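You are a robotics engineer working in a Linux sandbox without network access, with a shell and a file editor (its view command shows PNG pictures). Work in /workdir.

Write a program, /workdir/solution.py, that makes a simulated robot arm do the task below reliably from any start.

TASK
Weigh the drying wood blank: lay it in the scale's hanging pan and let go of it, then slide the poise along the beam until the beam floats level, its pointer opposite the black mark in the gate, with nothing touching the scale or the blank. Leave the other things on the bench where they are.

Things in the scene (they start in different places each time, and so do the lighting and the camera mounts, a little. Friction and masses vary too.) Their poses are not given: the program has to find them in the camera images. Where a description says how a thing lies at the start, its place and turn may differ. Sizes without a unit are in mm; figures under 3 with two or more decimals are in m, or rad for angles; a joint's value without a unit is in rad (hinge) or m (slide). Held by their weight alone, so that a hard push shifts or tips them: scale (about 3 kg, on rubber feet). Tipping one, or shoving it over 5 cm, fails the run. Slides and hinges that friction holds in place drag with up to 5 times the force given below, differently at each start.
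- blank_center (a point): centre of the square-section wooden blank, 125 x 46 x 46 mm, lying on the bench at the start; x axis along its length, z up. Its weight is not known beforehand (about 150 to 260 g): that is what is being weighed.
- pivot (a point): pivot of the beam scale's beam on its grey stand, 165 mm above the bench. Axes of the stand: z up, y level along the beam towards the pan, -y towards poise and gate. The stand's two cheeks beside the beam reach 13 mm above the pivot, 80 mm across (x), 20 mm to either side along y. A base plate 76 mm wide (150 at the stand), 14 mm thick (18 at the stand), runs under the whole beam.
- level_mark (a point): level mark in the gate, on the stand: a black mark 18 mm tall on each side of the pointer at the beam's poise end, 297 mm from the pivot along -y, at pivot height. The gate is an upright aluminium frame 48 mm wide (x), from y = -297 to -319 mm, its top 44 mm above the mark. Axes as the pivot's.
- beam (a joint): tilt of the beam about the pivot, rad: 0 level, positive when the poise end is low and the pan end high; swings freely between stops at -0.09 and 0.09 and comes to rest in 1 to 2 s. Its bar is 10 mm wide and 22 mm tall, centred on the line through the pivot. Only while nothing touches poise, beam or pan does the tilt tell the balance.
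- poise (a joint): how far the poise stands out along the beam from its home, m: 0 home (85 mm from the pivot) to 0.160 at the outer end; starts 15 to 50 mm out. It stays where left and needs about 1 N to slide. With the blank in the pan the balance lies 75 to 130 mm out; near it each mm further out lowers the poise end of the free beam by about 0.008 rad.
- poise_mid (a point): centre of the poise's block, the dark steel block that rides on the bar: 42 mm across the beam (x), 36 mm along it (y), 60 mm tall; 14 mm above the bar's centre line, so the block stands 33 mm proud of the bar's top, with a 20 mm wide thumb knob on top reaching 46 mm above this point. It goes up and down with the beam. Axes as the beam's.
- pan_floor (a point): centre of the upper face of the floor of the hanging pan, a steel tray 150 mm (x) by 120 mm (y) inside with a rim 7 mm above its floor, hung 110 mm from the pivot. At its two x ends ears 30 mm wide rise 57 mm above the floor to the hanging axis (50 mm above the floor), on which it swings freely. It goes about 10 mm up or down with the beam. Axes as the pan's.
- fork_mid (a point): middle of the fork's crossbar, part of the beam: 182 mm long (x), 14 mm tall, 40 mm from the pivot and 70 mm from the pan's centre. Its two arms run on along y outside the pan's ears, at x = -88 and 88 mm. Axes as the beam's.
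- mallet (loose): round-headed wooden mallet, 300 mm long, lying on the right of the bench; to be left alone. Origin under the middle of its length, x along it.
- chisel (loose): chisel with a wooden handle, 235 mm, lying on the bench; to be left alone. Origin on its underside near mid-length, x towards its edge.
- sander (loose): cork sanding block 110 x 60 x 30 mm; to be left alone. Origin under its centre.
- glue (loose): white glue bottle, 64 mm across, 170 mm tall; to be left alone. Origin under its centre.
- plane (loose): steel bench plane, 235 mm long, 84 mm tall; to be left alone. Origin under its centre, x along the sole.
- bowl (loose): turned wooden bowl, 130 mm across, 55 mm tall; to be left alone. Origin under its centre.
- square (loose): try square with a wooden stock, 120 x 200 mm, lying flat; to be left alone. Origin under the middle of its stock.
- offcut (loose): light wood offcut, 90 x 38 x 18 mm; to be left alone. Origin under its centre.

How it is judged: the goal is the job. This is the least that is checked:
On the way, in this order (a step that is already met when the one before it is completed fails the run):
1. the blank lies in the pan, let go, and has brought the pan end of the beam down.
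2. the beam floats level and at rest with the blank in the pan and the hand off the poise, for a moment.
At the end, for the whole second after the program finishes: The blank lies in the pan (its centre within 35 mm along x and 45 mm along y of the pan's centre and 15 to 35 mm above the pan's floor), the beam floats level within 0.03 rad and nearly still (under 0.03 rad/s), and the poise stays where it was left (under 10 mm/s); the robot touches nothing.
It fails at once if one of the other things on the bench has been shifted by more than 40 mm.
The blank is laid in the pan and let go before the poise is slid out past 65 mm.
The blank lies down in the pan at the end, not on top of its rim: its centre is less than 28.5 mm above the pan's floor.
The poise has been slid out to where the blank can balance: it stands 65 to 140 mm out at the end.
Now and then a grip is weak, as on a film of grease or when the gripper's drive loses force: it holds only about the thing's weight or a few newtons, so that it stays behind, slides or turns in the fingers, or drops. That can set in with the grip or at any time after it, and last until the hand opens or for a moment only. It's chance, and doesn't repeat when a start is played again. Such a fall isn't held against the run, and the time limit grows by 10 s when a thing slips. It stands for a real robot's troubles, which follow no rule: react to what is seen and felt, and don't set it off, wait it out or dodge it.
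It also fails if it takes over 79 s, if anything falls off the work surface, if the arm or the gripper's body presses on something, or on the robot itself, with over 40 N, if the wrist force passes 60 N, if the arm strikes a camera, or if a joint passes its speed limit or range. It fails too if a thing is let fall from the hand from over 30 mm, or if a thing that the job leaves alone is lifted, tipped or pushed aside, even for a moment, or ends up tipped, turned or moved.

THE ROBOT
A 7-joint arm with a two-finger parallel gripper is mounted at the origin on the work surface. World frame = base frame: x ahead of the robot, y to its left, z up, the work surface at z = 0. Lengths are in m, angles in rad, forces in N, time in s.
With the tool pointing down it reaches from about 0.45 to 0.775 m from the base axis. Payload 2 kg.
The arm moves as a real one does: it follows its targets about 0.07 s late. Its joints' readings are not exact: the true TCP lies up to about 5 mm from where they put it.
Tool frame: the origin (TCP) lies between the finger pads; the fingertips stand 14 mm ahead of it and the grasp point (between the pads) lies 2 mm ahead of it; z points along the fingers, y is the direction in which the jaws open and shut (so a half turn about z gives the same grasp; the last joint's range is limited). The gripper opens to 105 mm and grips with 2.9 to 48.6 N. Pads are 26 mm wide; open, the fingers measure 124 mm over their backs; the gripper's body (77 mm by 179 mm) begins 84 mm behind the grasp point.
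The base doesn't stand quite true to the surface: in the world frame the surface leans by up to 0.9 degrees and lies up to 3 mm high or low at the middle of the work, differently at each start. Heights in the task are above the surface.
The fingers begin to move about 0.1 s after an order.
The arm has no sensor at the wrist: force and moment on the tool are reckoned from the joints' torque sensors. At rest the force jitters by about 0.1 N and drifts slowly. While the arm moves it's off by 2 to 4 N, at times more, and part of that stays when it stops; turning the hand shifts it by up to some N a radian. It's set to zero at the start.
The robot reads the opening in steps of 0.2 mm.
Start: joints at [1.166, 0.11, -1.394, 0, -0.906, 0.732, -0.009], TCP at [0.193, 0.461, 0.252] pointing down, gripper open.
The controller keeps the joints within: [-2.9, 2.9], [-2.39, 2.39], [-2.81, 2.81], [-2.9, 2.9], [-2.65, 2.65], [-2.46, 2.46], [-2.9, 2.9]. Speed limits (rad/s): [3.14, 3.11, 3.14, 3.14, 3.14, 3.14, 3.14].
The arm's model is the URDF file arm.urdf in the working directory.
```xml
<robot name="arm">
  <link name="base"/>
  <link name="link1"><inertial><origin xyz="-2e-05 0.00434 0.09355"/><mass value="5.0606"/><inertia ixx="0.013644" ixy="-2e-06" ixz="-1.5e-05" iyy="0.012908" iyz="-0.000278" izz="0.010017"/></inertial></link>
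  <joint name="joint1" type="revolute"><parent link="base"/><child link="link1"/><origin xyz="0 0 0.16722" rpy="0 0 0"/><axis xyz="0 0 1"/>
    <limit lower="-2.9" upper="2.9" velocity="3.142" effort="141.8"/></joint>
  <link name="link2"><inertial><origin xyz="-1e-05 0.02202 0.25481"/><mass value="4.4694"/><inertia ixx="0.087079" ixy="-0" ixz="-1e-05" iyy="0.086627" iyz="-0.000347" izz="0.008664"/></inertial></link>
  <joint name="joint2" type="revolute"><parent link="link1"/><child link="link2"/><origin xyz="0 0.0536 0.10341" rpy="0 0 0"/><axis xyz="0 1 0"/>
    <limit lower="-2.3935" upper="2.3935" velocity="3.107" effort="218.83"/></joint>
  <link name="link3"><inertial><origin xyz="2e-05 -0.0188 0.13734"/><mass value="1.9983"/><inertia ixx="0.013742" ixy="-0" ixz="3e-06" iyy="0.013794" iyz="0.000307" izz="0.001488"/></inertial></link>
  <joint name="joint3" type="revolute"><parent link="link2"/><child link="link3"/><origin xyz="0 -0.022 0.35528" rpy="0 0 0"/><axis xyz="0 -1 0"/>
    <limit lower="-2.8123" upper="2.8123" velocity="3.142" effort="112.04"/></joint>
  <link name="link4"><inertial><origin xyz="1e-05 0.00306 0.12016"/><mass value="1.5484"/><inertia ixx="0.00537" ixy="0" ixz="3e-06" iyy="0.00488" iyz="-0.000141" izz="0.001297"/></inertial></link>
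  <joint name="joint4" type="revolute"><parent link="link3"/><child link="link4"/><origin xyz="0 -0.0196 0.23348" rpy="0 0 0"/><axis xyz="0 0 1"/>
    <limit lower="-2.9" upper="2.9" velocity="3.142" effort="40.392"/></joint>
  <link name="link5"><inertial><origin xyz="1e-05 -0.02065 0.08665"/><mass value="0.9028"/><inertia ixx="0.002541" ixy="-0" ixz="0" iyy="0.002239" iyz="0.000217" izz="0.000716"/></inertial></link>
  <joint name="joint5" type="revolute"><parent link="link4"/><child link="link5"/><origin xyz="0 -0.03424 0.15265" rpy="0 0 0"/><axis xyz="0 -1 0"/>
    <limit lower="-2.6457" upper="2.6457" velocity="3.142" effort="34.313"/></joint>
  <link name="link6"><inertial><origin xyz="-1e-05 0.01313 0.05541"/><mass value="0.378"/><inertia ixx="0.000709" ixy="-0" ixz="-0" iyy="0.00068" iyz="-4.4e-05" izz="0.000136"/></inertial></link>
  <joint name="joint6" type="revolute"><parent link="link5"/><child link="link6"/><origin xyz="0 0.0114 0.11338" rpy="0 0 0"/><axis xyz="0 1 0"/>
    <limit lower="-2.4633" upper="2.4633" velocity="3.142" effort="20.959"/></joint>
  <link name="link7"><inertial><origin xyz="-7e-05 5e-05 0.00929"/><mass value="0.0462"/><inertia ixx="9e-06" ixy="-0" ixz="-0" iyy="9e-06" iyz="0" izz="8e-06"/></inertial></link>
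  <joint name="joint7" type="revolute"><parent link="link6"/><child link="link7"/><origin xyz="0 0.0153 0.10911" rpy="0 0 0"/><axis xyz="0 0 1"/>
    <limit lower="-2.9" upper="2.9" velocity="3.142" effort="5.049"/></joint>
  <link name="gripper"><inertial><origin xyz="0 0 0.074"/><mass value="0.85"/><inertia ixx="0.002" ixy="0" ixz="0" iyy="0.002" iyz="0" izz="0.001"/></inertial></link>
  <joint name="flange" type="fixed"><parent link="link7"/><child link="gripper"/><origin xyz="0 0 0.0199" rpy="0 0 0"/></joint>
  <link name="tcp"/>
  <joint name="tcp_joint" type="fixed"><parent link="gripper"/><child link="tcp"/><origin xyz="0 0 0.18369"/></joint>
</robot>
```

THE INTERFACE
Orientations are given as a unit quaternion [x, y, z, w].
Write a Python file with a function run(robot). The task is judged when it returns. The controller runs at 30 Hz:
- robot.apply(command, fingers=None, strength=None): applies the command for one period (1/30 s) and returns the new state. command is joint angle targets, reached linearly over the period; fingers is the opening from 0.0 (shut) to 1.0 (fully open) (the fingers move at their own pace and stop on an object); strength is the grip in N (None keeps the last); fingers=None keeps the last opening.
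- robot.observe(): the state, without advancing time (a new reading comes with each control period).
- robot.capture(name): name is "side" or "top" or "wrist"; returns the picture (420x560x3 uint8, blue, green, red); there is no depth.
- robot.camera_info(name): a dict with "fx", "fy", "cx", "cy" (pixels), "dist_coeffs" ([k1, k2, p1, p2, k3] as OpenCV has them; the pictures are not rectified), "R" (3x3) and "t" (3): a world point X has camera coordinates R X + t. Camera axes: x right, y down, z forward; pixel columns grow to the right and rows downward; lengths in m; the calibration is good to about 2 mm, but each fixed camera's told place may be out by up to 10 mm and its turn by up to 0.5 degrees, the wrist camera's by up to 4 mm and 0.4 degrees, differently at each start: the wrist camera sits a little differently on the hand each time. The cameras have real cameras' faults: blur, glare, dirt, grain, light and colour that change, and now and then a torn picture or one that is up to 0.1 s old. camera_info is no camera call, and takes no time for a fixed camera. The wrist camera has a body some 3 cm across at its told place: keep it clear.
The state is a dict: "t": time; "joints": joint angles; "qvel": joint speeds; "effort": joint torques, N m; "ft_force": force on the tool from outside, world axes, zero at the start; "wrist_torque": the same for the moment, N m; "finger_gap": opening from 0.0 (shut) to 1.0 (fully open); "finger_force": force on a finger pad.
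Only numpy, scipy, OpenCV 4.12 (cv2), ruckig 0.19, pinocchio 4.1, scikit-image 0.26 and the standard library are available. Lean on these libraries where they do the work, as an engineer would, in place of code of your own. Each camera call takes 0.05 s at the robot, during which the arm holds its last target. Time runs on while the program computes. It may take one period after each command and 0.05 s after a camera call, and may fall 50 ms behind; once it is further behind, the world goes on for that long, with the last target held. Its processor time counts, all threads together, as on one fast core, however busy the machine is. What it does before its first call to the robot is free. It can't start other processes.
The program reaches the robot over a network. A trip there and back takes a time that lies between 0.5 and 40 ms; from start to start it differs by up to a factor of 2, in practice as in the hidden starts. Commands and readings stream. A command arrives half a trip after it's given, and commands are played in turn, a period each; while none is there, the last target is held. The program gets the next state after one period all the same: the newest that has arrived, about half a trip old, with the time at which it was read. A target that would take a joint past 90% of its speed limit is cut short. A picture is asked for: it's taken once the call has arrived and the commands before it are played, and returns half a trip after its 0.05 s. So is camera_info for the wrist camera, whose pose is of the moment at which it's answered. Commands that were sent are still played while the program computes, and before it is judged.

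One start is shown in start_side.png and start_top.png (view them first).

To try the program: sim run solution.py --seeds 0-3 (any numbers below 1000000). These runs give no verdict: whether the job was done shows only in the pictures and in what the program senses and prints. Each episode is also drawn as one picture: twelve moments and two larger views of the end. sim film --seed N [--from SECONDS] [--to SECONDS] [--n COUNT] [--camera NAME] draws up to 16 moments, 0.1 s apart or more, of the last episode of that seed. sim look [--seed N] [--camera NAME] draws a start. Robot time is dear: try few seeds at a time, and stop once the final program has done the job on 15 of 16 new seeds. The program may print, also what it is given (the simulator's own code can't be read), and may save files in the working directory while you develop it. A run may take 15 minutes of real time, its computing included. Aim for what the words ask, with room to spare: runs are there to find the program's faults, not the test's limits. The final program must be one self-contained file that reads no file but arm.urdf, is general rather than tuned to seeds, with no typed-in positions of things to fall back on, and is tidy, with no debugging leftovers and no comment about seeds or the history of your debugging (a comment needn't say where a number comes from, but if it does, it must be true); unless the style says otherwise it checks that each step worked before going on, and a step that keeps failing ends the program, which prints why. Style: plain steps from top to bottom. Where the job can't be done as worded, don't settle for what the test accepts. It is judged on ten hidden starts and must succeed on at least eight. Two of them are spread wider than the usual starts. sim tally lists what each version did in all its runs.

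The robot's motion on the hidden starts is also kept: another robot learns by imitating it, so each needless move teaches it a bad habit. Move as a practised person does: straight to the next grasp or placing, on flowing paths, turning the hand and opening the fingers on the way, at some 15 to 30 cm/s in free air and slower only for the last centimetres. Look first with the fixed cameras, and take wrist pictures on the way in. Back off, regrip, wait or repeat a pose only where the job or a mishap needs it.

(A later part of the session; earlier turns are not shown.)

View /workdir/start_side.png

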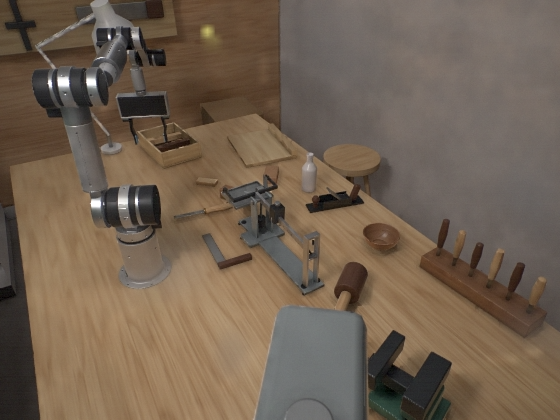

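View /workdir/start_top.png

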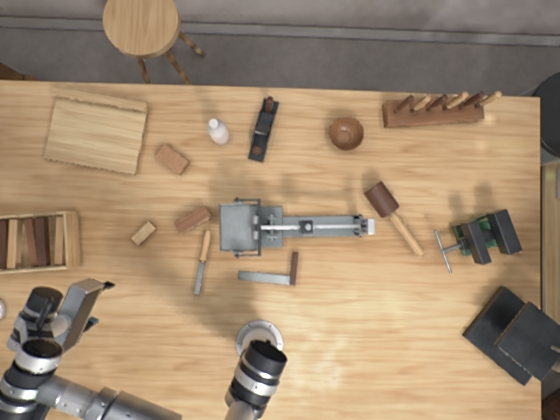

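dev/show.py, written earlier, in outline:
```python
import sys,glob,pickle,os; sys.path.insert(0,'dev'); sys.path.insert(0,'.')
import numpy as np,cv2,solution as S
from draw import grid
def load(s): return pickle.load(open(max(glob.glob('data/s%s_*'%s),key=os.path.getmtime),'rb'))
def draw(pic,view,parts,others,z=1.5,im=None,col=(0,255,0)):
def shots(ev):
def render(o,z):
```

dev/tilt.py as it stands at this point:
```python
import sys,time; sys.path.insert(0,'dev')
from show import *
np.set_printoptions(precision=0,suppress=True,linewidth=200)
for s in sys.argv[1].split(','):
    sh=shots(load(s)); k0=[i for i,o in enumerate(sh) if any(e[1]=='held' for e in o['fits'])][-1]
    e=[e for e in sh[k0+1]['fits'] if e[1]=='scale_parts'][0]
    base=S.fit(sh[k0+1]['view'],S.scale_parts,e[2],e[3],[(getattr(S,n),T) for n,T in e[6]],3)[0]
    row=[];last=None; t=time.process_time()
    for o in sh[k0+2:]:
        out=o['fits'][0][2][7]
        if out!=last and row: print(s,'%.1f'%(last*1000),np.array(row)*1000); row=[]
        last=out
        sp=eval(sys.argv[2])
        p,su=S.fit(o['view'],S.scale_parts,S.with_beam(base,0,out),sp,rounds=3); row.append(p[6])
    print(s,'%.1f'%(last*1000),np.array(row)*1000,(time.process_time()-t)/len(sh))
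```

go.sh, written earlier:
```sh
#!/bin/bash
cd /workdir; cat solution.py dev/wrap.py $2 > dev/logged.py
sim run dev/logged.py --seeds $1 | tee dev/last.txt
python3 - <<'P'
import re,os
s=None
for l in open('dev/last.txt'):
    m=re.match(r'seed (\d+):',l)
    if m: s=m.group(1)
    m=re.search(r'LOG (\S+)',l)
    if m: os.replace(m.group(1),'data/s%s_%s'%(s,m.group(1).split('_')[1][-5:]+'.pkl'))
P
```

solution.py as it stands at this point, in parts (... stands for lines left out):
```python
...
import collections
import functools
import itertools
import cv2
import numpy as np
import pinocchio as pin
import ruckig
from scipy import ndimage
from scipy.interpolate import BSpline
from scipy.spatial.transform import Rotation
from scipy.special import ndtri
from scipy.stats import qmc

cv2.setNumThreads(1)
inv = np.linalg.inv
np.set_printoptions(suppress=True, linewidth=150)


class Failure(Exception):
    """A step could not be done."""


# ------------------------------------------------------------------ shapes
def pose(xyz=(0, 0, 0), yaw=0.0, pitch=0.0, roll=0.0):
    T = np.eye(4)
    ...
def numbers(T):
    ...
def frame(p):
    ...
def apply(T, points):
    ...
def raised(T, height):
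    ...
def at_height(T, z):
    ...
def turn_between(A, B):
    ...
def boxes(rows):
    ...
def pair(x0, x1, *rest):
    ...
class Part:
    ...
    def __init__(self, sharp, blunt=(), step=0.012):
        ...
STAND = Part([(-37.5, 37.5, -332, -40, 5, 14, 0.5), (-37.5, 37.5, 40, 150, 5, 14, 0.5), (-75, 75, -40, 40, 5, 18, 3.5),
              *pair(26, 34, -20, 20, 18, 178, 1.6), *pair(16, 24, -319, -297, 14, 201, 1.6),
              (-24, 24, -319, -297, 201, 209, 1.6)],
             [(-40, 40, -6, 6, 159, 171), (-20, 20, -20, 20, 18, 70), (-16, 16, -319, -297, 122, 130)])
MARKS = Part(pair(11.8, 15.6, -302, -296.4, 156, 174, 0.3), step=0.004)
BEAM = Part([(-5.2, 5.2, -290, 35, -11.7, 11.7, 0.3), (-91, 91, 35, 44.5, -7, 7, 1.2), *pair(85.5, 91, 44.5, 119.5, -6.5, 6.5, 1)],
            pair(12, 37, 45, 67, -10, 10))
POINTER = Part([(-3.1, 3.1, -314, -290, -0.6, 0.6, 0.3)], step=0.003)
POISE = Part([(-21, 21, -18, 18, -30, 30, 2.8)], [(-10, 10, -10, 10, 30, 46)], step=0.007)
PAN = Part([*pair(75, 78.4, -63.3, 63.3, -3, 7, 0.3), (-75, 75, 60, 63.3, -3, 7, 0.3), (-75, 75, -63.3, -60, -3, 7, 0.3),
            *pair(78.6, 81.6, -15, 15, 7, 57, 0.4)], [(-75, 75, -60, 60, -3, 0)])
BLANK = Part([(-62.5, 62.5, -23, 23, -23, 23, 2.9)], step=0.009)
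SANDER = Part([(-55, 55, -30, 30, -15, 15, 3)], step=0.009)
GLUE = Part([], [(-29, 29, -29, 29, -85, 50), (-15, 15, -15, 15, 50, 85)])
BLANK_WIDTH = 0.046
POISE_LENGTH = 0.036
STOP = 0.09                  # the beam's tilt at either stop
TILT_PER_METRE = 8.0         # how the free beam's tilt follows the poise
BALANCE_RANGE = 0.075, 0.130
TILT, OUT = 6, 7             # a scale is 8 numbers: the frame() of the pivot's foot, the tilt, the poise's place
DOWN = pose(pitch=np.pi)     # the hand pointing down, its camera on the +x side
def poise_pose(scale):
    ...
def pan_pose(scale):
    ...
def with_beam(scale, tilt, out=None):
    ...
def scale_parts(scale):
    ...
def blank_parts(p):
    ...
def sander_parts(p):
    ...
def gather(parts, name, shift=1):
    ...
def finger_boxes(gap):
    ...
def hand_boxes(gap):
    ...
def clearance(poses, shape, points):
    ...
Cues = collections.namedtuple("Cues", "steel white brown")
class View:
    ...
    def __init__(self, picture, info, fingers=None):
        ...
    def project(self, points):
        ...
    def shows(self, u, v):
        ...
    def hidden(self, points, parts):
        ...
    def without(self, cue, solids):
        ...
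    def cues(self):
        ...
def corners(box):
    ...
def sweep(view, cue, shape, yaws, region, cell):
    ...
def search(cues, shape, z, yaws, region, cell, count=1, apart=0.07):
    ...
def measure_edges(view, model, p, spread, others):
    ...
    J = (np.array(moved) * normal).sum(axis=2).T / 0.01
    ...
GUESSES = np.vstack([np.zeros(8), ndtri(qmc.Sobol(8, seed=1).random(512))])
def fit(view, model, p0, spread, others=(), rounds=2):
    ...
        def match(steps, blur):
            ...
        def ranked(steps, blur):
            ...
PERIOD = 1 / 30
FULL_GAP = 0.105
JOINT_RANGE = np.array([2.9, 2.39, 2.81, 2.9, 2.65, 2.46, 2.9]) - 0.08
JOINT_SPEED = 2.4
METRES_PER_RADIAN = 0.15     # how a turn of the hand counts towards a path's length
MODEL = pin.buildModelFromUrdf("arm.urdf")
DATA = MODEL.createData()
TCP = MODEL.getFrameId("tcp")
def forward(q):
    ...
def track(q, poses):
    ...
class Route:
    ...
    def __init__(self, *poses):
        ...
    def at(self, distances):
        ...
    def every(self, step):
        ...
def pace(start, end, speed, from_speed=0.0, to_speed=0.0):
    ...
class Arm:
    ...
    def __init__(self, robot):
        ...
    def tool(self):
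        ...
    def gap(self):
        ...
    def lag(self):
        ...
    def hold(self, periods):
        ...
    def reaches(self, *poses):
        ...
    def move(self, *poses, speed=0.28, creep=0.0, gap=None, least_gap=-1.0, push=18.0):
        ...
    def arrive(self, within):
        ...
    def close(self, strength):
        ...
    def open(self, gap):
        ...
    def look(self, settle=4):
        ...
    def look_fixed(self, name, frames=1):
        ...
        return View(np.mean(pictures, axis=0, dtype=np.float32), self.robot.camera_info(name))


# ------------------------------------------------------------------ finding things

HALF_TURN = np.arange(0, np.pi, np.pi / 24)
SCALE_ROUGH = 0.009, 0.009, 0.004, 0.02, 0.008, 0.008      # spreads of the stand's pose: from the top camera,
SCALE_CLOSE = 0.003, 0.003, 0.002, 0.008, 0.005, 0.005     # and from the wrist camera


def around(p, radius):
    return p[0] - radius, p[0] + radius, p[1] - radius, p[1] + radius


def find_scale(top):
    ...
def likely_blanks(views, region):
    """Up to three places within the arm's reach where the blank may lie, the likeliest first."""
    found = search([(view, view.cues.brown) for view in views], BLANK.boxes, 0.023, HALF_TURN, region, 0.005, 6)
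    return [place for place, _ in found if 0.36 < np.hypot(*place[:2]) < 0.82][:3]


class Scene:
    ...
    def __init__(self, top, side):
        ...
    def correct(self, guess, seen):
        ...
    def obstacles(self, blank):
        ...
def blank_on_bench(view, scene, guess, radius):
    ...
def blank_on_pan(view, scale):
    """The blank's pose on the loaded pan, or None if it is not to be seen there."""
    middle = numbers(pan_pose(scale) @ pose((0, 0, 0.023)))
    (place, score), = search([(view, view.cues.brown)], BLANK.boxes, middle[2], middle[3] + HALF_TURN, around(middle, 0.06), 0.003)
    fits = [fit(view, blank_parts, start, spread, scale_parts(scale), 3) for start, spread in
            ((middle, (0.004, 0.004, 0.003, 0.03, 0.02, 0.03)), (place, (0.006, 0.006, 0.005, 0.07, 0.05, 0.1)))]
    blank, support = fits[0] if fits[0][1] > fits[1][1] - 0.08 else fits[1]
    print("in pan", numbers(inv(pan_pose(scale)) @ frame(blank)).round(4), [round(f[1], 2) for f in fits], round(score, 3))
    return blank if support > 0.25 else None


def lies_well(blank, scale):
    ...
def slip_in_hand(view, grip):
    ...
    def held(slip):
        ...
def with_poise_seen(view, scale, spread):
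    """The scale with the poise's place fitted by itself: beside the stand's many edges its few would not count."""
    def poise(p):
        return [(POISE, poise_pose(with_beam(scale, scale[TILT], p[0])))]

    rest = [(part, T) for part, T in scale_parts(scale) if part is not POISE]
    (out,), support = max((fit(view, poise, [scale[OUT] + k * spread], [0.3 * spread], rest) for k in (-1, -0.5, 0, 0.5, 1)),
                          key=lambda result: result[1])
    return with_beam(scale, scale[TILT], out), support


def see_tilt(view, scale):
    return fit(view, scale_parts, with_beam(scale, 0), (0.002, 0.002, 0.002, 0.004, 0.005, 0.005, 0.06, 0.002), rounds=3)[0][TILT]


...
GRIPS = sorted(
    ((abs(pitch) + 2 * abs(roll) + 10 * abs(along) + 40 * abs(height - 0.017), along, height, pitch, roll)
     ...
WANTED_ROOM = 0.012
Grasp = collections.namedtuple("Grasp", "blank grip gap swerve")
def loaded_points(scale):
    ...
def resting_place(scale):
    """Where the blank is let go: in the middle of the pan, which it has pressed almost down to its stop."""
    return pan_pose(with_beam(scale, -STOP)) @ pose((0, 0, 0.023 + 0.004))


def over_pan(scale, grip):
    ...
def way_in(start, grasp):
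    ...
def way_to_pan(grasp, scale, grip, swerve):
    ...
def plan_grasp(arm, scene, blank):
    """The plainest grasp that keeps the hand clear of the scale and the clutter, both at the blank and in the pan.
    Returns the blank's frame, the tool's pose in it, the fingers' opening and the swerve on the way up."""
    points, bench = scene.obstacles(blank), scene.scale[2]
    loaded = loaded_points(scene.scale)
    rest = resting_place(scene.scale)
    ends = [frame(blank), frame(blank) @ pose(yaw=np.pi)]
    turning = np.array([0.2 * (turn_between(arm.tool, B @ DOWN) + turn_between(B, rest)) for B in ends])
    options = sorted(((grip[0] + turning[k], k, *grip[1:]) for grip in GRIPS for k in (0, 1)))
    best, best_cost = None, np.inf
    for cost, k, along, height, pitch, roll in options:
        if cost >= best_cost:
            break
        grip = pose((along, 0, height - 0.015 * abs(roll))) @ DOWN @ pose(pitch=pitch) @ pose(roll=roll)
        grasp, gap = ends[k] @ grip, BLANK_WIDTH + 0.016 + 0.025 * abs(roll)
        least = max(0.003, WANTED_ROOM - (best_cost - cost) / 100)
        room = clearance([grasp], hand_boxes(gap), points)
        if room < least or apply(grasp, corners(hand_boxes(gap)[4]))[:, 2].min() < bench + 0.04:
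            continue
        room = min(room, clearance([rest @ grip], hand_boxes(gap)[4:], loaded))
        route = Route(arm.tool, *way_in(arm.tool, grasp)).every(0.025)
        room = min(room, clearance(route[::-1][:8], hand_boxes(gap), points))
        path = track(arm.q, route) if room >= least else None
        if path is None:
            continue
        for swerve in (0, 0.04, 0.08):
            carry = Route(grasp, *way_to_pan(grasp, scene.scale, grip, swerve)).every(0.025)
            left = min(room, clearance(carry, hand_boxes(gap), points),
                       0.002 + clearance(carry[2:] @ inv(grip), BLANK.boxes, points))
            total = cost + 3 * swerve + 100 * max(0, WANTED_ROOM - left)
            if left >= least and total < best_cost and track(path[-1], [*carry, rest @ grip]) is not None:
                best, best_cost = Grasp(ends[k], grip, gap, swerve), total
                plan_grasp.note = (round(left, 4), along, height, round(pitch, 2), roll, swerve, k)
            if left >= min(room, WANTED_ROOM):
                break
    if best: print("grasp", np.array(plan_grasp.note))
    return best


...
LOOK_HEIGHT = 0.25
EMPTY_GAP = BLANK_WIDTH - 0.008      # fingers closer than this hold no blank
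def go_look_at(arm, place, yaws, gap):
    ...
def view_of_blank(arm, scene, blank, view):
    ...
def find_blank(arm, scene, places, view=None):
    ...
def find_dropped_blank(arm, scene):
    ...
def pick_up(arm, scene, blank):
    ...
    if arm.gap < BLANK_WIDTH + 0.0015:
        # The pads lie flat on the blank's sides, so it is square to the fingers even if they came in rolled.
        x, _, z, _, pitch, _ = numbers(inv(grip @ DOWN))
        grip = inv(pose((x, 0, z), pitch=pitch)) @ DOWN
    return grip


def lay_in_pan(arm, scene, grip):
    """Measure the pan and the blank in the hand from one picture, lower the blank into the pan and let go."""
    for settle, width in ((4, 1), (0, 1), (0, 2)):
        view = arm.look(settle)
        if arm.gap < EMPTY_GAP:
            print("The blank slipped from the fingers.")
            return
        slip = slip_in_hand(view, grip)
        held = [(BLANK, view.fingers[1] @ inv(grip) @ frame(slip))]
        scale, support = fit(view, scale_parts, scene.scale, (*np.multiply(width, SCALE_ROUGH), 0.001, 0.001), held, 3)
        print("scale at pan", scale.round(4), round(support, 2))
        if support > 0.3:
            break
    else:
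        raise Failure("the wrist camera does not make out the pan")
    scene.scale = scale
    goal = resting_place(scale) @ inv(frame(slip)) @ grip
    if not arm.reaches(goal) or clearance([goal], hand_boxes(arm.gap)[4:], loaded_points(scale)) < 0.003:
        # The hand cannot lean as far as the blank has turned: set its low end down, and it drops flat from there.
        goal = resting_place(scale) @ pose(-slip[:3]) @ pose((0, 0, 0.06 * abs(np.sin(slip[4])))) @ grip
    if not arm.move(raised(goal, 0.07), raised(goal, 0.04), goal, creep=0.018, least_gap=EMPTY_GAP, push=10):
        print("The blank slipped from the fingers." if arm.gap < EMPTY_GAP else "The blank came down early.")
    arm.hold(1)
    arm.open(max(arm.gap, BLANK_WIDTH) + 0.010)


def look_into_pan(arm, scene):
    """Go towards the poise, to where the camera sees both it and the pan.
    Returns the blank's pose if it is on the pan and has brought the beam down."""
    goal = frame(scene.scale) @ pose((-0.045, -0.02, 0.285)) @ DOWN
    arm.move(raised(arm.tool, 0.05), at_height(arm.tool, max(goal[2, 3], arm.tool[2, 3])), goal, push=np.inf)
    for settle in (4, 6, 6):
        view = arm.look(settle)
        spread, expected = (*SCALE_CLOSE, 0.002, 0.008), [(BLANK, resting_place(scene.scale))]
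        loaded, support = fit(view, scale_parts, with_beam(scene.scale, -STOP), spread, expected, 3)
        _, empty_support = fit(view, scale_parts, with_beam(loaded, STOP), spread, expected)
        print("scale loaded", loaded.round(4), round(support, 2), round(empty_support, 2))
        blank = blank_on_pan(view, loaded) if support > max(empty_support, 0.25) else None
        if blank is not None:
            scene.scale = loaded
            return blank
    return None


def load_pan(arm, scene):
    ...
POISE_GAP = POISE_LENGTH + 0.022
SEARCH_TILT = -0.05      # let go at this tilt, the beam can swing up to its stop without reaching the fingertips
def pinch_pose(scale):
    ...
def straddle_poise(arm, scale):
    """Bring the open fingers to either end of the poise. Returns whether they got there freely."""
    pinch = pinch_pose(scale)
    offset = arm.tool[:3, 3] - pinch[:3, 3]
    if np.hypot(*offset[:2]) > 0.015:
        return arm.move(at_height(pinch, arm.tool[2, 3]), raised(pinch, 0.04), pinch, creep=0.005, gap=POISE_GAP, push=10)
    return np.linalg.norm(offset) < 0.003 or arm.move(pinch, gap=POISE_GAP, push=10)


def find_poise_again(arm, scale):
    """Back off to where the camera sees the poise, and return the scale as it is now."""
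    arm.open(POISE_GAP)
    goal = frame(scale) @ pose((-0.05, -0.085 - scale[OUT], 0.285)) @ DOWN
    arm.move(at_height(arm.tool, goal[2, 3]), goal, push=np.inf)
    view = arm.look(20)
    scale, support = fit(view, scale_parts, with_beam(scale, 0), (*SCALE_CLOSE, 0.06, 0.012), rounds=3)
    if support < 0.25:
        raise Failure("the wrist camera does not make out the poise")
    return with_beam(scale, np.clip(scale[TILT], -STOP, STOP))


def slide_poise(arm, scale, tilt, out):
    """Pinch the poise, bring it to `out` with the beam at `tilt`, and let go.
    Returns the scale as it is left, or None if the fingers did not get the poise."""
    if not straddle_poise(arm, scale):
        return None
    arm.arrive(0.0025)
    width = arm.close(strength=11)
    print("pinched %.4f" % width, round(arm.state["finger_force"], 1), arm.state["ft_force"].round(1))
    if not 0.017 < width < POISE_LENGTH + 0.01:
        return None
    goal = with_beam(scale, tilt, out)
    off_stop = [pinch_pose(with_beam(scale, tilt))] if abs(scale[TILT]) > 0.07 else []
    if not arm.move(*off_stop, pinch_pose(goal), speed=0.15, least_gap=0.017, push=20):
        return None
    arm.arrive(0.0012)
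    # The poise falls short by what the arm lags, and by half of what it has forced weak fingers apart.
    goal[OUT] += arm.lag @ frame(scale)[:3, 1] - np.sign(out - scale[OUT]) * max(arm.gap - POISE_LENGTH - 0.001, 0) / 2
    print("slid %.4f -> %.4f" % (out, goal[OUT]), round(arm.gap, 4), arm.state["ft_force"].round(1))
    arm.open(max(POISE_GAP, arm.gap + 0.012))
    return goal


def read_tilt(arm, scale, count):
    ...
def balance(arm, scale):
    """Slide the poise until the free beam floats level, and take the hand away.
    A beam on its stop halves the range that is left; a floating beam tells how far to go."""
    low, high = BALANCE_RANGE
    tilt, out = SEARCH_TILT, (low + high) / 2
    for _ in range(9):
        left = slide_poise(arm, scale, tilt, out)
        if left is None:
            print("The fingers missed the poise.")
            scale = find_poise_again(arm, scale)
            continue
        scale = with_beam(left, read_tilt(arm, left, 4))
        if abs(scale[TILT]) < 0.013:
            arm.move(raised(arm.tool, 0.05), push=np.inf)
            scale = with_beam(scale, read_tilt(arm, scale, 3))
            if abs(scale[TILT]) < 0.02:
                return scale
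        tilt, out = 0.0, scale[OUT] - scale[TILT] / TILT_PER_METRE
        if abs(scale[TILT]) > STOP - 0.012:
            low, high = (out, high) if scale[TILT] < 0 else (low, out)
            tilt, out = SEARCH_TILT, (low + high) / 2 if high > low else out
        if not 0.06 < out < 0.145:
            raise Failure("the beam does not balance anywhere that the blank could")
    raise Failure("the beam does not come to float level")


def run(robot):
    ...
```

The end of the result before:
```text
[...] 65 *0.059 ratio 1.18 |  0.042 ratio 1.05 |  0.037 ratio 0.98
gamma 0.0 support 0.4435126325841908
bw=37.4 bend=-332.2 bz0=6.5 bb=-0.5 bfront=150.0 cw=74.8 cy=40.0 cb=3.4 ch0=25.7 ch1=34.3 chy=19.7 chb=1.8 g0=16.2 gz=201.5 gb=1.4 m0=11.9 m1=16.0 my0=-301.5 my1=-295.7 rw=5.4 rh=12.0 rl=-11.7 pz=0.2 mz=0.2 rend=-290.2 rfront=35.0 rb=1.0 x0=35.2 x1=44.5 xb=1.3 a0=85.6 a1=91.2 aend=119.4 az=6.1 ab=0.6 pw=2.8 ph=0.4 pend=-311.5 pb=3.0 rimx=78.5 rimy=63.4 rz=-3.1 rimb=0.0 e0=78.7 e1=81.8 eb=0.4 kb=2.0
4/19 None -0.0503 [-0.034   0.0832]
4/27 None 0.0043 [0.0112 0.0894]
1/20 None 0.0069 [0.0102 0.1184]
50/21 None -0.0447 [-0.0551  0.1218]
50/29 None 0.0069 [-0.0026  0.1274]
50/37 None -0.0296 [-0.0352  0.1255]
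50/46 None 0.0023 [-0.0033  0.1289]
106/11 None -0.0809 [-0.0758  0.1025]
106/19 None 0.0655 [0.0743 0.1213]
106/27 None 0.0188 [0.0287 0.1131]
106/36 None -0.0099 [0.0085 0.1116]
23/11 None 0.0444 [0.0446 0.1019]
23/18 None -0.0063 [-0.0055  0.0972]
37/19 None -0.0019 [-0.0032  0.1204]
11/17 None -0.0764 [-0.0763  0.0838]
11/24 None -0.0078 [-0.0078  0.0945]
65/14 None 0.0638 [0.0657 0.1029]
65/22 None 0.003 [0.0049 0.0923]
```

```bash
cd /workdir; python3 - <<'E'
import sys; sys.path.insert(0,'dev')
from show import *
for f in sorted(glob.glob('data/s*_*.pkl')):
    A=[e for e in pickle.load(open(f,'rb')) if e[0]=='apply']
    F=np.array([e[1]['ft_force'] for e in A]); ff=np.array([e[1]['finger_force'] for e in A]); gap=np.array([e[1]['finger_gap']*105 for e in A]); t=np.array([e[1]['t'] for e in A])
    d=np.array([np.linalg.norm(F[k]-F[max(0,k-10):max(1,k-3)].mean(0)) for k in range(len(F))])
    touch=np.convolve(ff>0,np.ones(21),'same')>0; pin=(ff>0)&(gap<40); car=(ff>0)&(gap>40)
    print(f,'free %.1f carry %.1f poise %.1f'%(d[~touch].max(),d[car].max(),d[pin].max() if pin.any() else 0),'min grip force',ff[car][3:-3].min().round(1))
E
cat solution.py | sed -n '/^PERIOD/,/^HALF_TURN/p' | head -150
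```

```text
data/s106_19463.pkl free 3.5 carry 9.1 poise 9.5 min grip force 37.2
data/s11_19159.pkl free 4.5 carry 4.6 poise 0.0 min grip force 40.0
data/s11_20393.pkl free 4.6 carry 5.3 poise 6.2 min grip force 40.0
data/s1_18931.pkl free 4.1 carry 5.8 poise 7.6 min grip force 39.8
data/s23_20232.pkl free 4.3 carry 4.7 poise 7.3 min grip force 39.4
data/s37_20319.pkl free 4.3 carry 12.1 poise 7.6 min grip force 0.0
data/s4_18736.pkl free 3.4 carry 5.6 poise 8.1 min grip force 15.2
data/s50_19332.pkl free 3.9 carry 6.7 poise 11.2 min grip force 39.8
data/s65_20464.pkl free 3.6 carry 7.6 poise 10.8 min grip force 39.9
PERIOD = 1 / 30
FULL_GAP = 0.105
JOINT_RANGE = np.array([2.9, 2.39, 2.81, 2.9, 2.65, 2.46, 2.9]) - 0.08
JOINT_SPEED = 2.4
METRES_PER_RADIAN = 0.15     # how a turn of the hand counts towards a path's length
MODEL = pin.buildModelFromUrdf("arm.urdf")
DATA = MODEL.createData()
TCP = MODEL.getFrameId("tcp")


def forward(q):
    pin.framesForwardKinematics(MODEL, DATA, np.asarray(q))
    return DATA.oMf[TCP].homogeneous


def track(q, poses):
    """The joint angles that follow the poses from q, or None if the arm cannot."""
    path = []
    for goal in poses:
        for _ in range(20):
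            T = forward(q)
            error = np.r_[goal[:3, 3] - T[:3, 3], pin.log3(goal[:3, :3] @ T[:3, :3].T)]
            if np.abs(error).max() < 2e-5:
                break
            J = pin.computeFrameJacobian(MODEL, DATA, q, TCP, pin.LOCAL_WORLD_ALIGNED)
            step = J.T @ np.linalg.solve(J @ J.T + 1e-4 * np.eye(6), error)
            q = q + step * min(1, 0.3 / np.abs(step).max())
        else:
            return None
        if (np.abs(q) > JOINT_RANGE).any():
            return None
        path.append(q)
    return np.array(path)


class Route:
    """A smooth path from the first pose to the last that rounds off the corners at the poses between."""

    def __init__(self, *poses):
        self.base = Rotation.from_matrix(poses[0][:3, :3])
        turns = [np.zeros(3)] + [pin.log3(poses[0][:3, :3].T @ T[:3, :3]) for T in poses[1:]]
        degree = min(3, len(poses) - 1)
        knots = np.r_[[0] * degree, np.linspace(0, 1, len(poses) - degree + 1), [1] * degree]
        self.spline = BSpline(knots, np.c_[[T[:3, 3] for T in poses], turns], degree)
        self.u = np.linspace(0, 1, 400)
        steps = np.diff(self.spline(self.u), axis=0) * np.repeat([1, METRES_PER_RADIAN], 3)
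        self.s = np.r_[0, np.cumsum(np.linalg.norm(steps, axis=1) + 1e-9)]
        self.length = self.s[-1]

    def at(self, distances):
        values = self.spline(np.interp(distances, self.s, self.u))
        poses = np.tile(np.eye(4), (len(values), 1, 1))
        poses[:, :3, :3] = (self.base * Rotation.from_rotvec(values[:, 3:])).as_matrix()
        poses[:, :3, 3] = values[:, :3]
        return poses

    def every(self, step):
        return self.at(np.linspace(0, self.length, int(self.length / step) + 2))


def pace(start, end, speed, from_speed=0.0, to_speed=0.0):
    """Jerk-limited distances along a path, one per period. With end=None: the quickest gentle stop."""
    wish, result = ruckig.InputParameter(1), ruckig.Trajectory(1)
    wish.current_position, wish.current_velocity, wish.target_velocity = [start], [from_speed], [to_speed]
    wish.max_velocity, wish.max_acceleration, wish.max_jerk = [speed], [0.8], [4.0]
    if end is None:
        wish.control_interface = ruckig.ControlInterface.Velocity
        wish.max_acceleration, wish.max_jerk = [2.0], [25.0]
    else:
        wish.target_position = [end]
    ruckig.Ruckig(1).calculate(wish, result)
    count = max(1, round(result.duration / PERIOD))
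    return [result.at_time(t)[0][0] for t in np.linspace(0, result.duration, count + 1)[1:]]


class Arm:
    """The robot, moved along routes of its tool."""

    def __init__(self, robot):
        self.robot = robot
        self.state = robot.observe()
        self.q = np.array(self.state["joints"])
        self.home = self.tool

    @property
    def tool(self):
        return forward(self.q)

    @property
    def gap(self):
        return self.state["finger_gap"] * FULL_GAP

    @property
    def lag(self):
        return (self.tool - forward(self.state["joints"]))[:3, 3]

    def hold(self, periods):
        for _ in range(periods):
            self.state = self.robot.apply(self.q)

    def reaches(self, *poses):
        return track(self.q, Route(self.tool, *poses).every(0.025)) is not None

    def move(self, *poses, speed=0.28, creep=0.0, gap=None, least_gap=-1.0, push=18.0):
        """Move through the poses, the last `creep` metres slowly, setting the fingers to `gap` on the way.
        Stops and returns False if the force changes by more than `push` or the fingers shut past `least_gap`."""
        route = Route(self.tool, *poses)
        if 0 < creep < route.length - 0.02:
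            slow_from = route.length - creep
            distances = np.r_[0, pace(0, slow_from, speed, 0, 0.05), pace(slow_from, route.length, 0.05, 0.05)]
        else:
            distances = np.r_[0, pace(0, route.length, speed)]
        path = track(self.q, route.at(distances))
        rush = 0 if path is None else np.abs(np.diff(path, axis=0)).max() / PERIOD / JOINT_SPEED
        if rush > 1:
            count = len(distances)
            distances = np.interp(np.linspace(0, count - 1, int(count * rush) + 1), np.arange(count), distances)
            path = track(self.q, route.at(distances))
        if path is None:
            raise Failure("the arm cannot reach %s" % poses[-1][:3, 3].round(3))
        force = self.state["ft_force"]
        for k in range(1, len(path)):
            self.q = path[k]
            self.state = self.robot.apply(self.q, fingers=None if gap is None else gap / FULL_GAP)
            if self.gap < least_gap or np.linalg.norm(self.state["ft_force"] - force) > push:
                braking = pace(distances[k], None, speed, (distances[k] - distances[k - 1]) / PERIOD)
                for q in track(self.q, route.at(braking)):
                    self.q = q
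                    self.hold(1)
                return False
        return True

    def arrive(self, within):
        """Wait until the joints, which lag and stick, have brought the tool to its target."""
        for _ in range(20):
            self.hold(1)
            if np.linalg.norm(self.lag) < within:
                return

    def close(self, strength):
        """Shut the fingers until they stop; returns the gap."""
        gaps = []
        while len(gaps) < 6 or (np.ptp(gaps[-3:]) > 0.0005 and len(gaps) < 45):
            self.state = self.robot.apply(self.q, fingers=0.0, strength=strength)
            gaps.append(self.gap)
        return self.gap

    def open(self, gap):
        for _ in range(45):
            self.state = self.robot.apply(self.q, fingers=gap / FULL_GAP)
```

```bash
cd /workdir; python3 - <<'E'
import re
s=open('solution.py').read()
def rep(a,b):
    global s
    assert s.count(a)==1,(s.count(a),a)
    s=s.replace(a,b)
s=re.sub(r'\n +print\("(scale|glue|blank|in pan|in hand|  or|closed|pinched|slid|  t )[^\n]*','',s)
rep('''    if best: print("grasp", np.array(plan_grasp.note))\n''','')
s=re.sub(r'\n +plan_grasp.note[^\n]*','',s)
rep("np.set_printoptions(suppress=True, linewidth=150)\n","")
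rep("\n\n\n\nGUESSES","\n\n\nGUESSES")
rep('''Stops and returns False if the force changes by more than `push` or the fingers shut past `least_gap`."""''','''Stops and returns False if the force jumps by more than `push` or the fingers shut past `least_gap`."""''')
rep('''        force = self.state["ft_force"]
''','''        forces = [self.state["ft_force"]] * 10
''')
rep('''            if self.gap < least_gap or np.linalg.norm(self.state["ft_force"] - force) > push:
''','''            forces.append(self.state["ft_force"])
            if self.gap < least_gap or np.linalg.norm(forces[-1] - np.mean(forces[-11:-4], axis=0)) > push:
''')
rep("0.023 + 0.004","0.023 + 0.006")
rep('''    found = search([(view, view.cues.brown) for view in views], BLANK.boxes, 0.023, HALF_TURN, region, 0.005, 6)
    return [place for place, _ in found if 0.36 < np.hypot(*place[:2]) < 0.82][:3]
''','''    cues = [(view, view.cues.brown) for view in views]
    found = search(cues, BLANK.boxes, 0.023, HALF_TURN, region, 0.005, 6)
    found = [(place, score) for place, score in found if 0.36 < np.hypot(*place[:2]) < 0.82][:3]

    def worth(candidate):
        place, score = candidate
        as_blank, as_sander = (search(cues[:1], part.boxes, z, HALF_TURN, around(place, 0.015), 0.003)[0][1]
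                               for part, z in ((BLANK, 0.023), (SANDER, 0.015)))
        return score * (0.65 if as_blank < 0.88 * as_sander else 1.0)

    return [place for place, _ in sorted(found, key=worth, reverse=True)]
''')
rep('''    (place, score), = search([(view, view.cues.brown)], BLANK.boxes, middle[2], middle[3] + HALF_TURN, around(middle, 0.06), 0.003)
''','''    cues = [(view, view.cues.brown)]
    (place, _), = search(cues, BLANK.boxes, middle[2], middle[3] + HALF_TURN, around(middle, 0.06), 0.003)
''')
rep('''    (out,), support = max((fit(view, poise, [scale[OUT] + k * spread], [0.3 * spread], rest) for k in (-1, -0.5, 0, 0.5, 1)),
                          key=lambda result: result[1])
    return with_beam(scale, scale[TILT], out), support
''','''    fits = [fit(view, poise, [scale[OUT] + k * spread], [0.3 * spread], rest) for k in (-1, -0.5, 0, 0.5, 1)]
    (out,), _ = max(fits, key=lambda result: result[1])
    return with_beam(scale, scale[TILT], out)
''')
rep('''    return fit(view, scale_parts, with_beam(scale, 0), (0.002, 0.002, 0.002, 0.004, 0.005, 0.005, 0.06, 0.002), rounds=3)[0][TILT]
''','''    """The beam's tilt against the stand: mostly from the pointer between the marks, and from the bar."""
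    spread = 0.003, 0.003, 0.003, 0.006, 0.008, 0.008, 0.07, 0.002
    return fit(view, scale_parts, with_beam(scale, 0), spread, rounds=3)[0][TILT]
''')
a=s.index("def lay_in_pan(");b=s.index("def look_into_pan(")
s=s[:a]+'''def aim_at_pan(arm, scene, grip):
    """Measure the pan and the blank in the hand from one picture. Returns the tool's pose at which to let go."""
    for settle, width in ((4, 1), (0, 1), (0, 2)):
        view = arm.look(settle)
        slip = slip_in_hand(view, grip)
        held = [(BLANK, view.fingers[1] @ inv(grip) @ frame(slip))]
        scale, support = fit(view, scale_parts, scene.scale, (*np.multiply(width, SCALE_ROUGH), 0.001, 0.001), held, 3)
        if support > 0.28:
            break
    else:
        raise Failure("the wrist camera does not make out the pan")
    scene.scale = scale
    goal = resting_place(scale) @ inv(frame(slip)) @ grip
    if arm.reaches(goal) and clearance([goal], hand_boxes(arm.gap)[4:], loaded_points(scale)) > 0.003:
        return goal
    # The hand cannot lean as far as the blank has turned: set its low end down, and it sinks flat from there.
    return resting_place(scale) @ pose(-slip[:3]) @ pose((0, 0, 0.06 * abs(np.sin(slip[4])))) @ grip


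def lay_in_pan(arm, scene, grip):
    """Lower the blank into the pan and let go, but only once the pan carries it."""
    for _ in range(3):
        goal = aim_at_pan(arm, scene, grip)
        if arm.gap > EMPTY_GAP:
            arm.move(raised(goal, 0.07), raised(goal, 0.04), goal, creep=0.016, least_gap=EMPTY_GAP, push=9)
        if arm.gap < EMPTY_GAP:
            print("The blank slipped from the fingers.")
            return
        if arm.tool[2, 3] - goal[2, 3] < 0.018:
            arm.hold(1)
            arm.open(max(arm.gap, BLANK_WIDTH) + 0.010)
            return
        print("The blank met something above the pan.")
        arm.move(over_pan(scene.scale, grip), least_gap=EMPTY_GAP, push=np.inf)
    raise Failure("the blank does not go down into the pan")


'''+s[b:]
rep("(*SCALE_CLOSE, 0.002, 0.008), [(BLANK","(*SCALE_CLOSE, 0.002, 0.004), [(BLANK")
rep("            scene.scale = loaded\n","            scene.scale = with_poise_seen(view, loaded, 0.02)\n")
rep("SCALE_CLOSE = 0.003, 0.003, 0.002, 0.008, 0.005, 0.005 ","SCALE_CLOSE = 0.004, 0.004, 0.003, 0.01, 0.007, 0.007  ")
rep('''    scale, support = fit(view, scale_parts, with_beam(scale, 0), (*SCALE_CLOSE, 0.06, 0.012), rounds=3)
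    if support < 0.25:
        raise Failure("the wrist camera does not make out the poise")
    return with_beam(scale, np.clip(scale[TILT], -STOP, STOP))
''','''    scale, support = fit(view, scale_parts, with_beam(scale, 0), (*SCALE_CLOSE, 0.07, 0.012), rounds=3)
    if support < 0.2:
        raise Failure("the wrist camera does not make out the scale")
    return with_poise_seen(view, with_beam(scale, np.clip(scale[TILT], -STOP, STOP)), 0.025)
''')
s=s.replace("gap=POISE_GAP, push=10","gap=POISE_GAP, push=9")
rep('''    if not arm.move(*off_stop, pinch_pose(goal), speed=0.15, least_gap=0.017, push=20):
        return None
''','''    if not arm.move(*off_stop, pinch_pose(goal), speed=0.15, least_gap=0.017, push=20):
        return None
''')
rep('''        if left is None:
            print("The fingers missed the poise.")
            scale = find_poise_again(arm, scale)
''','''        if left is None:
            print("The fingers did not get the poise.")
            scale = find_poise_again(arm, scale)
''')
rep('''    arm.open(POISE_GAP)
    goal = frame(scale) @ pose((-0.05, -0.085 - scale[OUT], 0.285)) @ DOWN
''','''    arm.open(POISE_GAP)
    along = apply(inv(frame(scale)), arm.tool[:3, 3])[1]
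    scale = with_beam(scale, scale[TILT], -along - 0.085)
    goal = frame(scale) @ pose((-0.05, along, 0.285)) @ DOWN
''')
open('solution.py','w').write(s)

w=open('dev/wrap.py').read()
w=w.replace("_fit=fit\n",'''_fit=fit
np.set_printoptions(suppress=True,linewidth=170,precision=4)
def _spy(name,fmt):
    f=globals()[name]
    def g(*a,**k):
        r=f(*a,**k); print(name,'None' if r is None else fmt(r,*a)); return r
    globals()[name]=g
_spy('find_scale',lambda r,*a:r[[0,1,3,7]])
_spy('plan_grasp',lambda r,*a:(numbers(r.grip@DOWN).round(3),r.swerve))
_spy('blank_on_bench',lambda r,*a:r[:4])
_spy('slip_in_hand',lambda r,*a:r)
_spy('blank_on_pan',lambda r,v,sc:numbers(inv(pan_pose(sc))@frame(r)))
_spy('slide_poise',lambda r,arm,*a:'%.1f mm t=%.1f'%(r[7]*1e3,arm.state['t']))
_R=[]; _see=see_tilt
def see_tilt(*a): _R.append(_see(*a)); return _R[-1]
def _f(r,*a):
    x=[round(v*1e3) for v in _R]; _R.clear(); return x
_spy('read_tilt',_f)
''').replace("_run(L)\n","_run(HOOK(L) if 'HOOK' in globals() else L)\n")
open('dev/wrap.py','w').write(w)
E
python3 -m pyflakes solution.py 2>&1 | head; grep -n 'print(' solution.py; awk 'length>125{print FILENAME": "FNR": "length}' solution.py; export OMP_NUM_THREADS=1; python3 dev/tilt.py 4,1,50,106 "(0.003, 0.003, 0.003, 0.006, 0.008, 0.008, 0.07, 0.002)"; dev/go.sh 200-203
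```

```text
819:        print("The hand met something on its way to the blank.")
825:        print("The grip feels weak: taking hold again.")
829:        print("The fingers missed the blank.")
836:        print("The blank slipped from the fingers.")
871:            print("The blank slipped from the fingers.")
877:        print("The blank met something above the pan.")
988:            print("The fingers did not get the poise.")
1012:        print("The beam floats at %.3f rad with the poise %.0f mm out." % (scale[TILT], 1000 * scale[OUT]))
1014:        print("Stopped: %s." % why)
solution.py: 102: 131
solution.py: 136: 126
solution.py: 159: 127
solution.py: 238: 135
solution.py: 556: 126
solution.py: 593: 130
4 38.5 [-84.]
4 102.5 [ -2.  56. 101. 101. 102.  97.  96. 102.]
4 83.2 [-40. -38. -34. -31. -31. -30. -30. -30.]
4 89.4 [39. 34. 25. 19. 14. 13. 12. 13.] 0.07473036389285714
1 28.4 [-84.]
1 102.5 [-78. -88. -87. -87. -88. -89. -88. -86.]
1 121.9 [-21.   2.  15.  23.  24.  22.  16.  13.   9.] 0.06396711295238096
50 22.3 [-84.]
50 102.5 [-83. -85. -87. -86. -90. -86. -86. -86.]
50 121.8 [-51. -49. -54. -53. -49. -51. -57. -53.]
50 127.4 [-4. -8. -2. -6. -0.  2.  4. -4.]
50 125.5 [ -7.  -4. -10. -12.  -9. -11.  -4.  -7.]
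50 129.2 [  9.   7.   1.  -6.  -7. -13.  -8.  -8.  -7.] 0.06344771355319151
106 51.1 [-82.]
106 102.5 [-41. -49. -58. -65. -70. -73. -74. -73.]
106 121.3 [ 3. 42. 63. 81. 75. 69. 68. 67.]
106 113.1 [21. 21. 23. 26. 28. 28. 28. 28.]
106 110.7 [25. 19. 15. 10.  9.  8.  9. 11. 10.] 0.05758156956756755
seed 200: ran (19.19 s, 0.31 s of it while the program computed)
  peaks (forces smoothed over 0.04 s; joint_speed as a share of its limit): {'wrist_N': 5.22, 'joint_speed': 0.23}
  printed:
    find_scale [ 0.5381  0.045  -0.1276  0.0358]
    plan_grasp (array([ 0.   ,  0.   ,  0.017,  0.   , -0.   , -0.   ]), 0)
    blank_on_bench [0.3937 0.4508 0.0211 1.2669]
    plan_grasp (array([ 0.   ,  0.   ,  0.017,  0.   , -0.   , -0.   ]), 0)
    slip_in_hand [ 0.0007  0.0012  0.0027  0.0004  0.0379 -0.0047]
    blank_on_pan [-0.0006 -0.0006  0.0246  0.0004 -0.0202  0.0355]
    slide_poise 103.1 mm t=12.8
    read_tilt [-23, -2, 19, 39, 52, 57, 61, 60, 56]
    slide_poise 96.3 mm t=16.2
    read_tilt [-3, -1, 1, 3]
    read_tilt [2, 1, 1]
    The beam floats at 0.001 rad with the poise 96 mm out.
    LOG data/run_1799221023_-0.05537.pkl
seed 201: ran (16.24 s, 0.26 s of it while the program computed)
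  peaks (forces smoothed over 0.04 s; joint_speed as a share of its limit): {'wrist_N': 5.35, 'joint_speed': 0.32}
  printed:
    find_scale [ 0.5057 -0.0496  0.0352  0.0389]
    plan_grasp (array([ 0.   ,  0.   ,  0.017,  0.   , -0.   , -0.   ]), 0)
    blank_on_bench [0.4421 0.2343 0.0221 2.8526]
    plan_grasp (array([ 0.   ,  0.   ,  0.017,  0.   , -0.   , -0.   ]), 0)
    slip_in_hand [ 0.0014  0.0002  0.001  -0.0002  0.0146  0.0002]
    blank_on_pan [-0.0011 -0.0009  0.0255 -0.0113 -0.0158  0.0408]
    slide_poise 102.7 mm t=12.5
    read_tilt [-42, -36, -27, -21, -16, -12, -10, -11, -11]
    read_tilt [-18, -17, -16]
    The beam floats at -0.017 rad with the poise 103 mm out.
    LOG data/run_1799221008_-0.05121.pkl
seed 202: ran (20.38 s, 0.4 s of it while the program computed)
  peaks (forces smoothed over 0.04 s; joint_speed as a share of its limit): {'wrist_N': 4.64, 'joint_speed': 0.37}
  printed:
    find_scale [ 0.5524 -0.1058  0.0773  0.0248]
    plan_grasp (array([ 0.   ,  0.   ,  0.017,  0.   , -0.   , -0.   ]), 0)
    blank_on_bench [0.386  0.3677 0.0228 1.8563]
    plan_grasp (array([ 0.   ,  0.   ,  0.017,  0.   , -0.   , -0.   ]), 0)
    slip_in_hand [-0.0019  0.0018 -0.0008  0.0017 -0.0031 -0.0033]
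    blank_on_pan [-0.0009  0.0011  0.0212 -0.0007 -0.0008  0.0432]
    slide_poise 103.1 mm t=13.4
    read_tilt [-10, 21, 55, 78, 85, 96, 98, 85, 83, 83, 77, 63]
    slide_poise 94.5 mm t=17.3
    read_tilt [-1, -1, -1, 0]
    read_tilt [-5, -5, -4]
    The beam floats at -0.005 rad with the poise 95 mm out.
    LOG data/run_1799221025_-0.06481.pkl
seed 203: ran (26.54 s, 0.43 s of it while the program computed)
  peaks (forces smoothed over 0.04 s; joint_speed as a share of its limit): {'wrist_N': 7.76, 'joint_speed': 0.4}
  printed:
    find_scale [ 0.6439  0.0709 -0.1071  0.0276]
    plan_grasp (array([ 0.   ,  0.   ,  0.017,  0.   , -0.   , -0.   ]), 0)
    blank_on_bench [0.3969 0.3965 0.0223 1.9492]
    plan_grasp (array([ 0.   ,  0.   ,  0.017,  0.   , -0.   , -0.   ]), 0)
    The blank slipped from the fingers.
    blank_on_bench [0.3962 0.3837 0.0211 1.9512]
    plan_grasp (array([ 0.   ,  0.   ,  0.017,  0.   , -0.   , -0.   ]), 0)
    slip_in_hand [-0.0039 -0.0002  0.0007 -0.0002  0.076   0.0005]
    blank_on_pan [ 0.0004 -0.0003  0.0234  0.0003  0.0008  0.0184]
    slide_poise 103.8 mm t=18.1
    read_tilt [28, 88, 101, 102, 102, 102]
    slide_poise 83.8 mm t=21.0
    read_tilt [-24, -21, -18, -16, -16]
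    slide_poise 85.5 mm t=23.4
    read_tilt [3, 4, 6, 8]
    read_tilt [9, 8, 8]
    The beam floats at 0.008 rad with the poise 86 mm out.
    LOG data/run_1799221045_-0.02784.pkl
seed 200 drawn, picture: /workdir/pics/film_16_200.png
seed 201 drawn, picture: /workdir/pics/film_16_201.png
seed 202 drawn, picture: /workdir/pics/film_16_202.png
seed 203 drawn, picture: /workdir/pics/film_16_203.png
4 run
```

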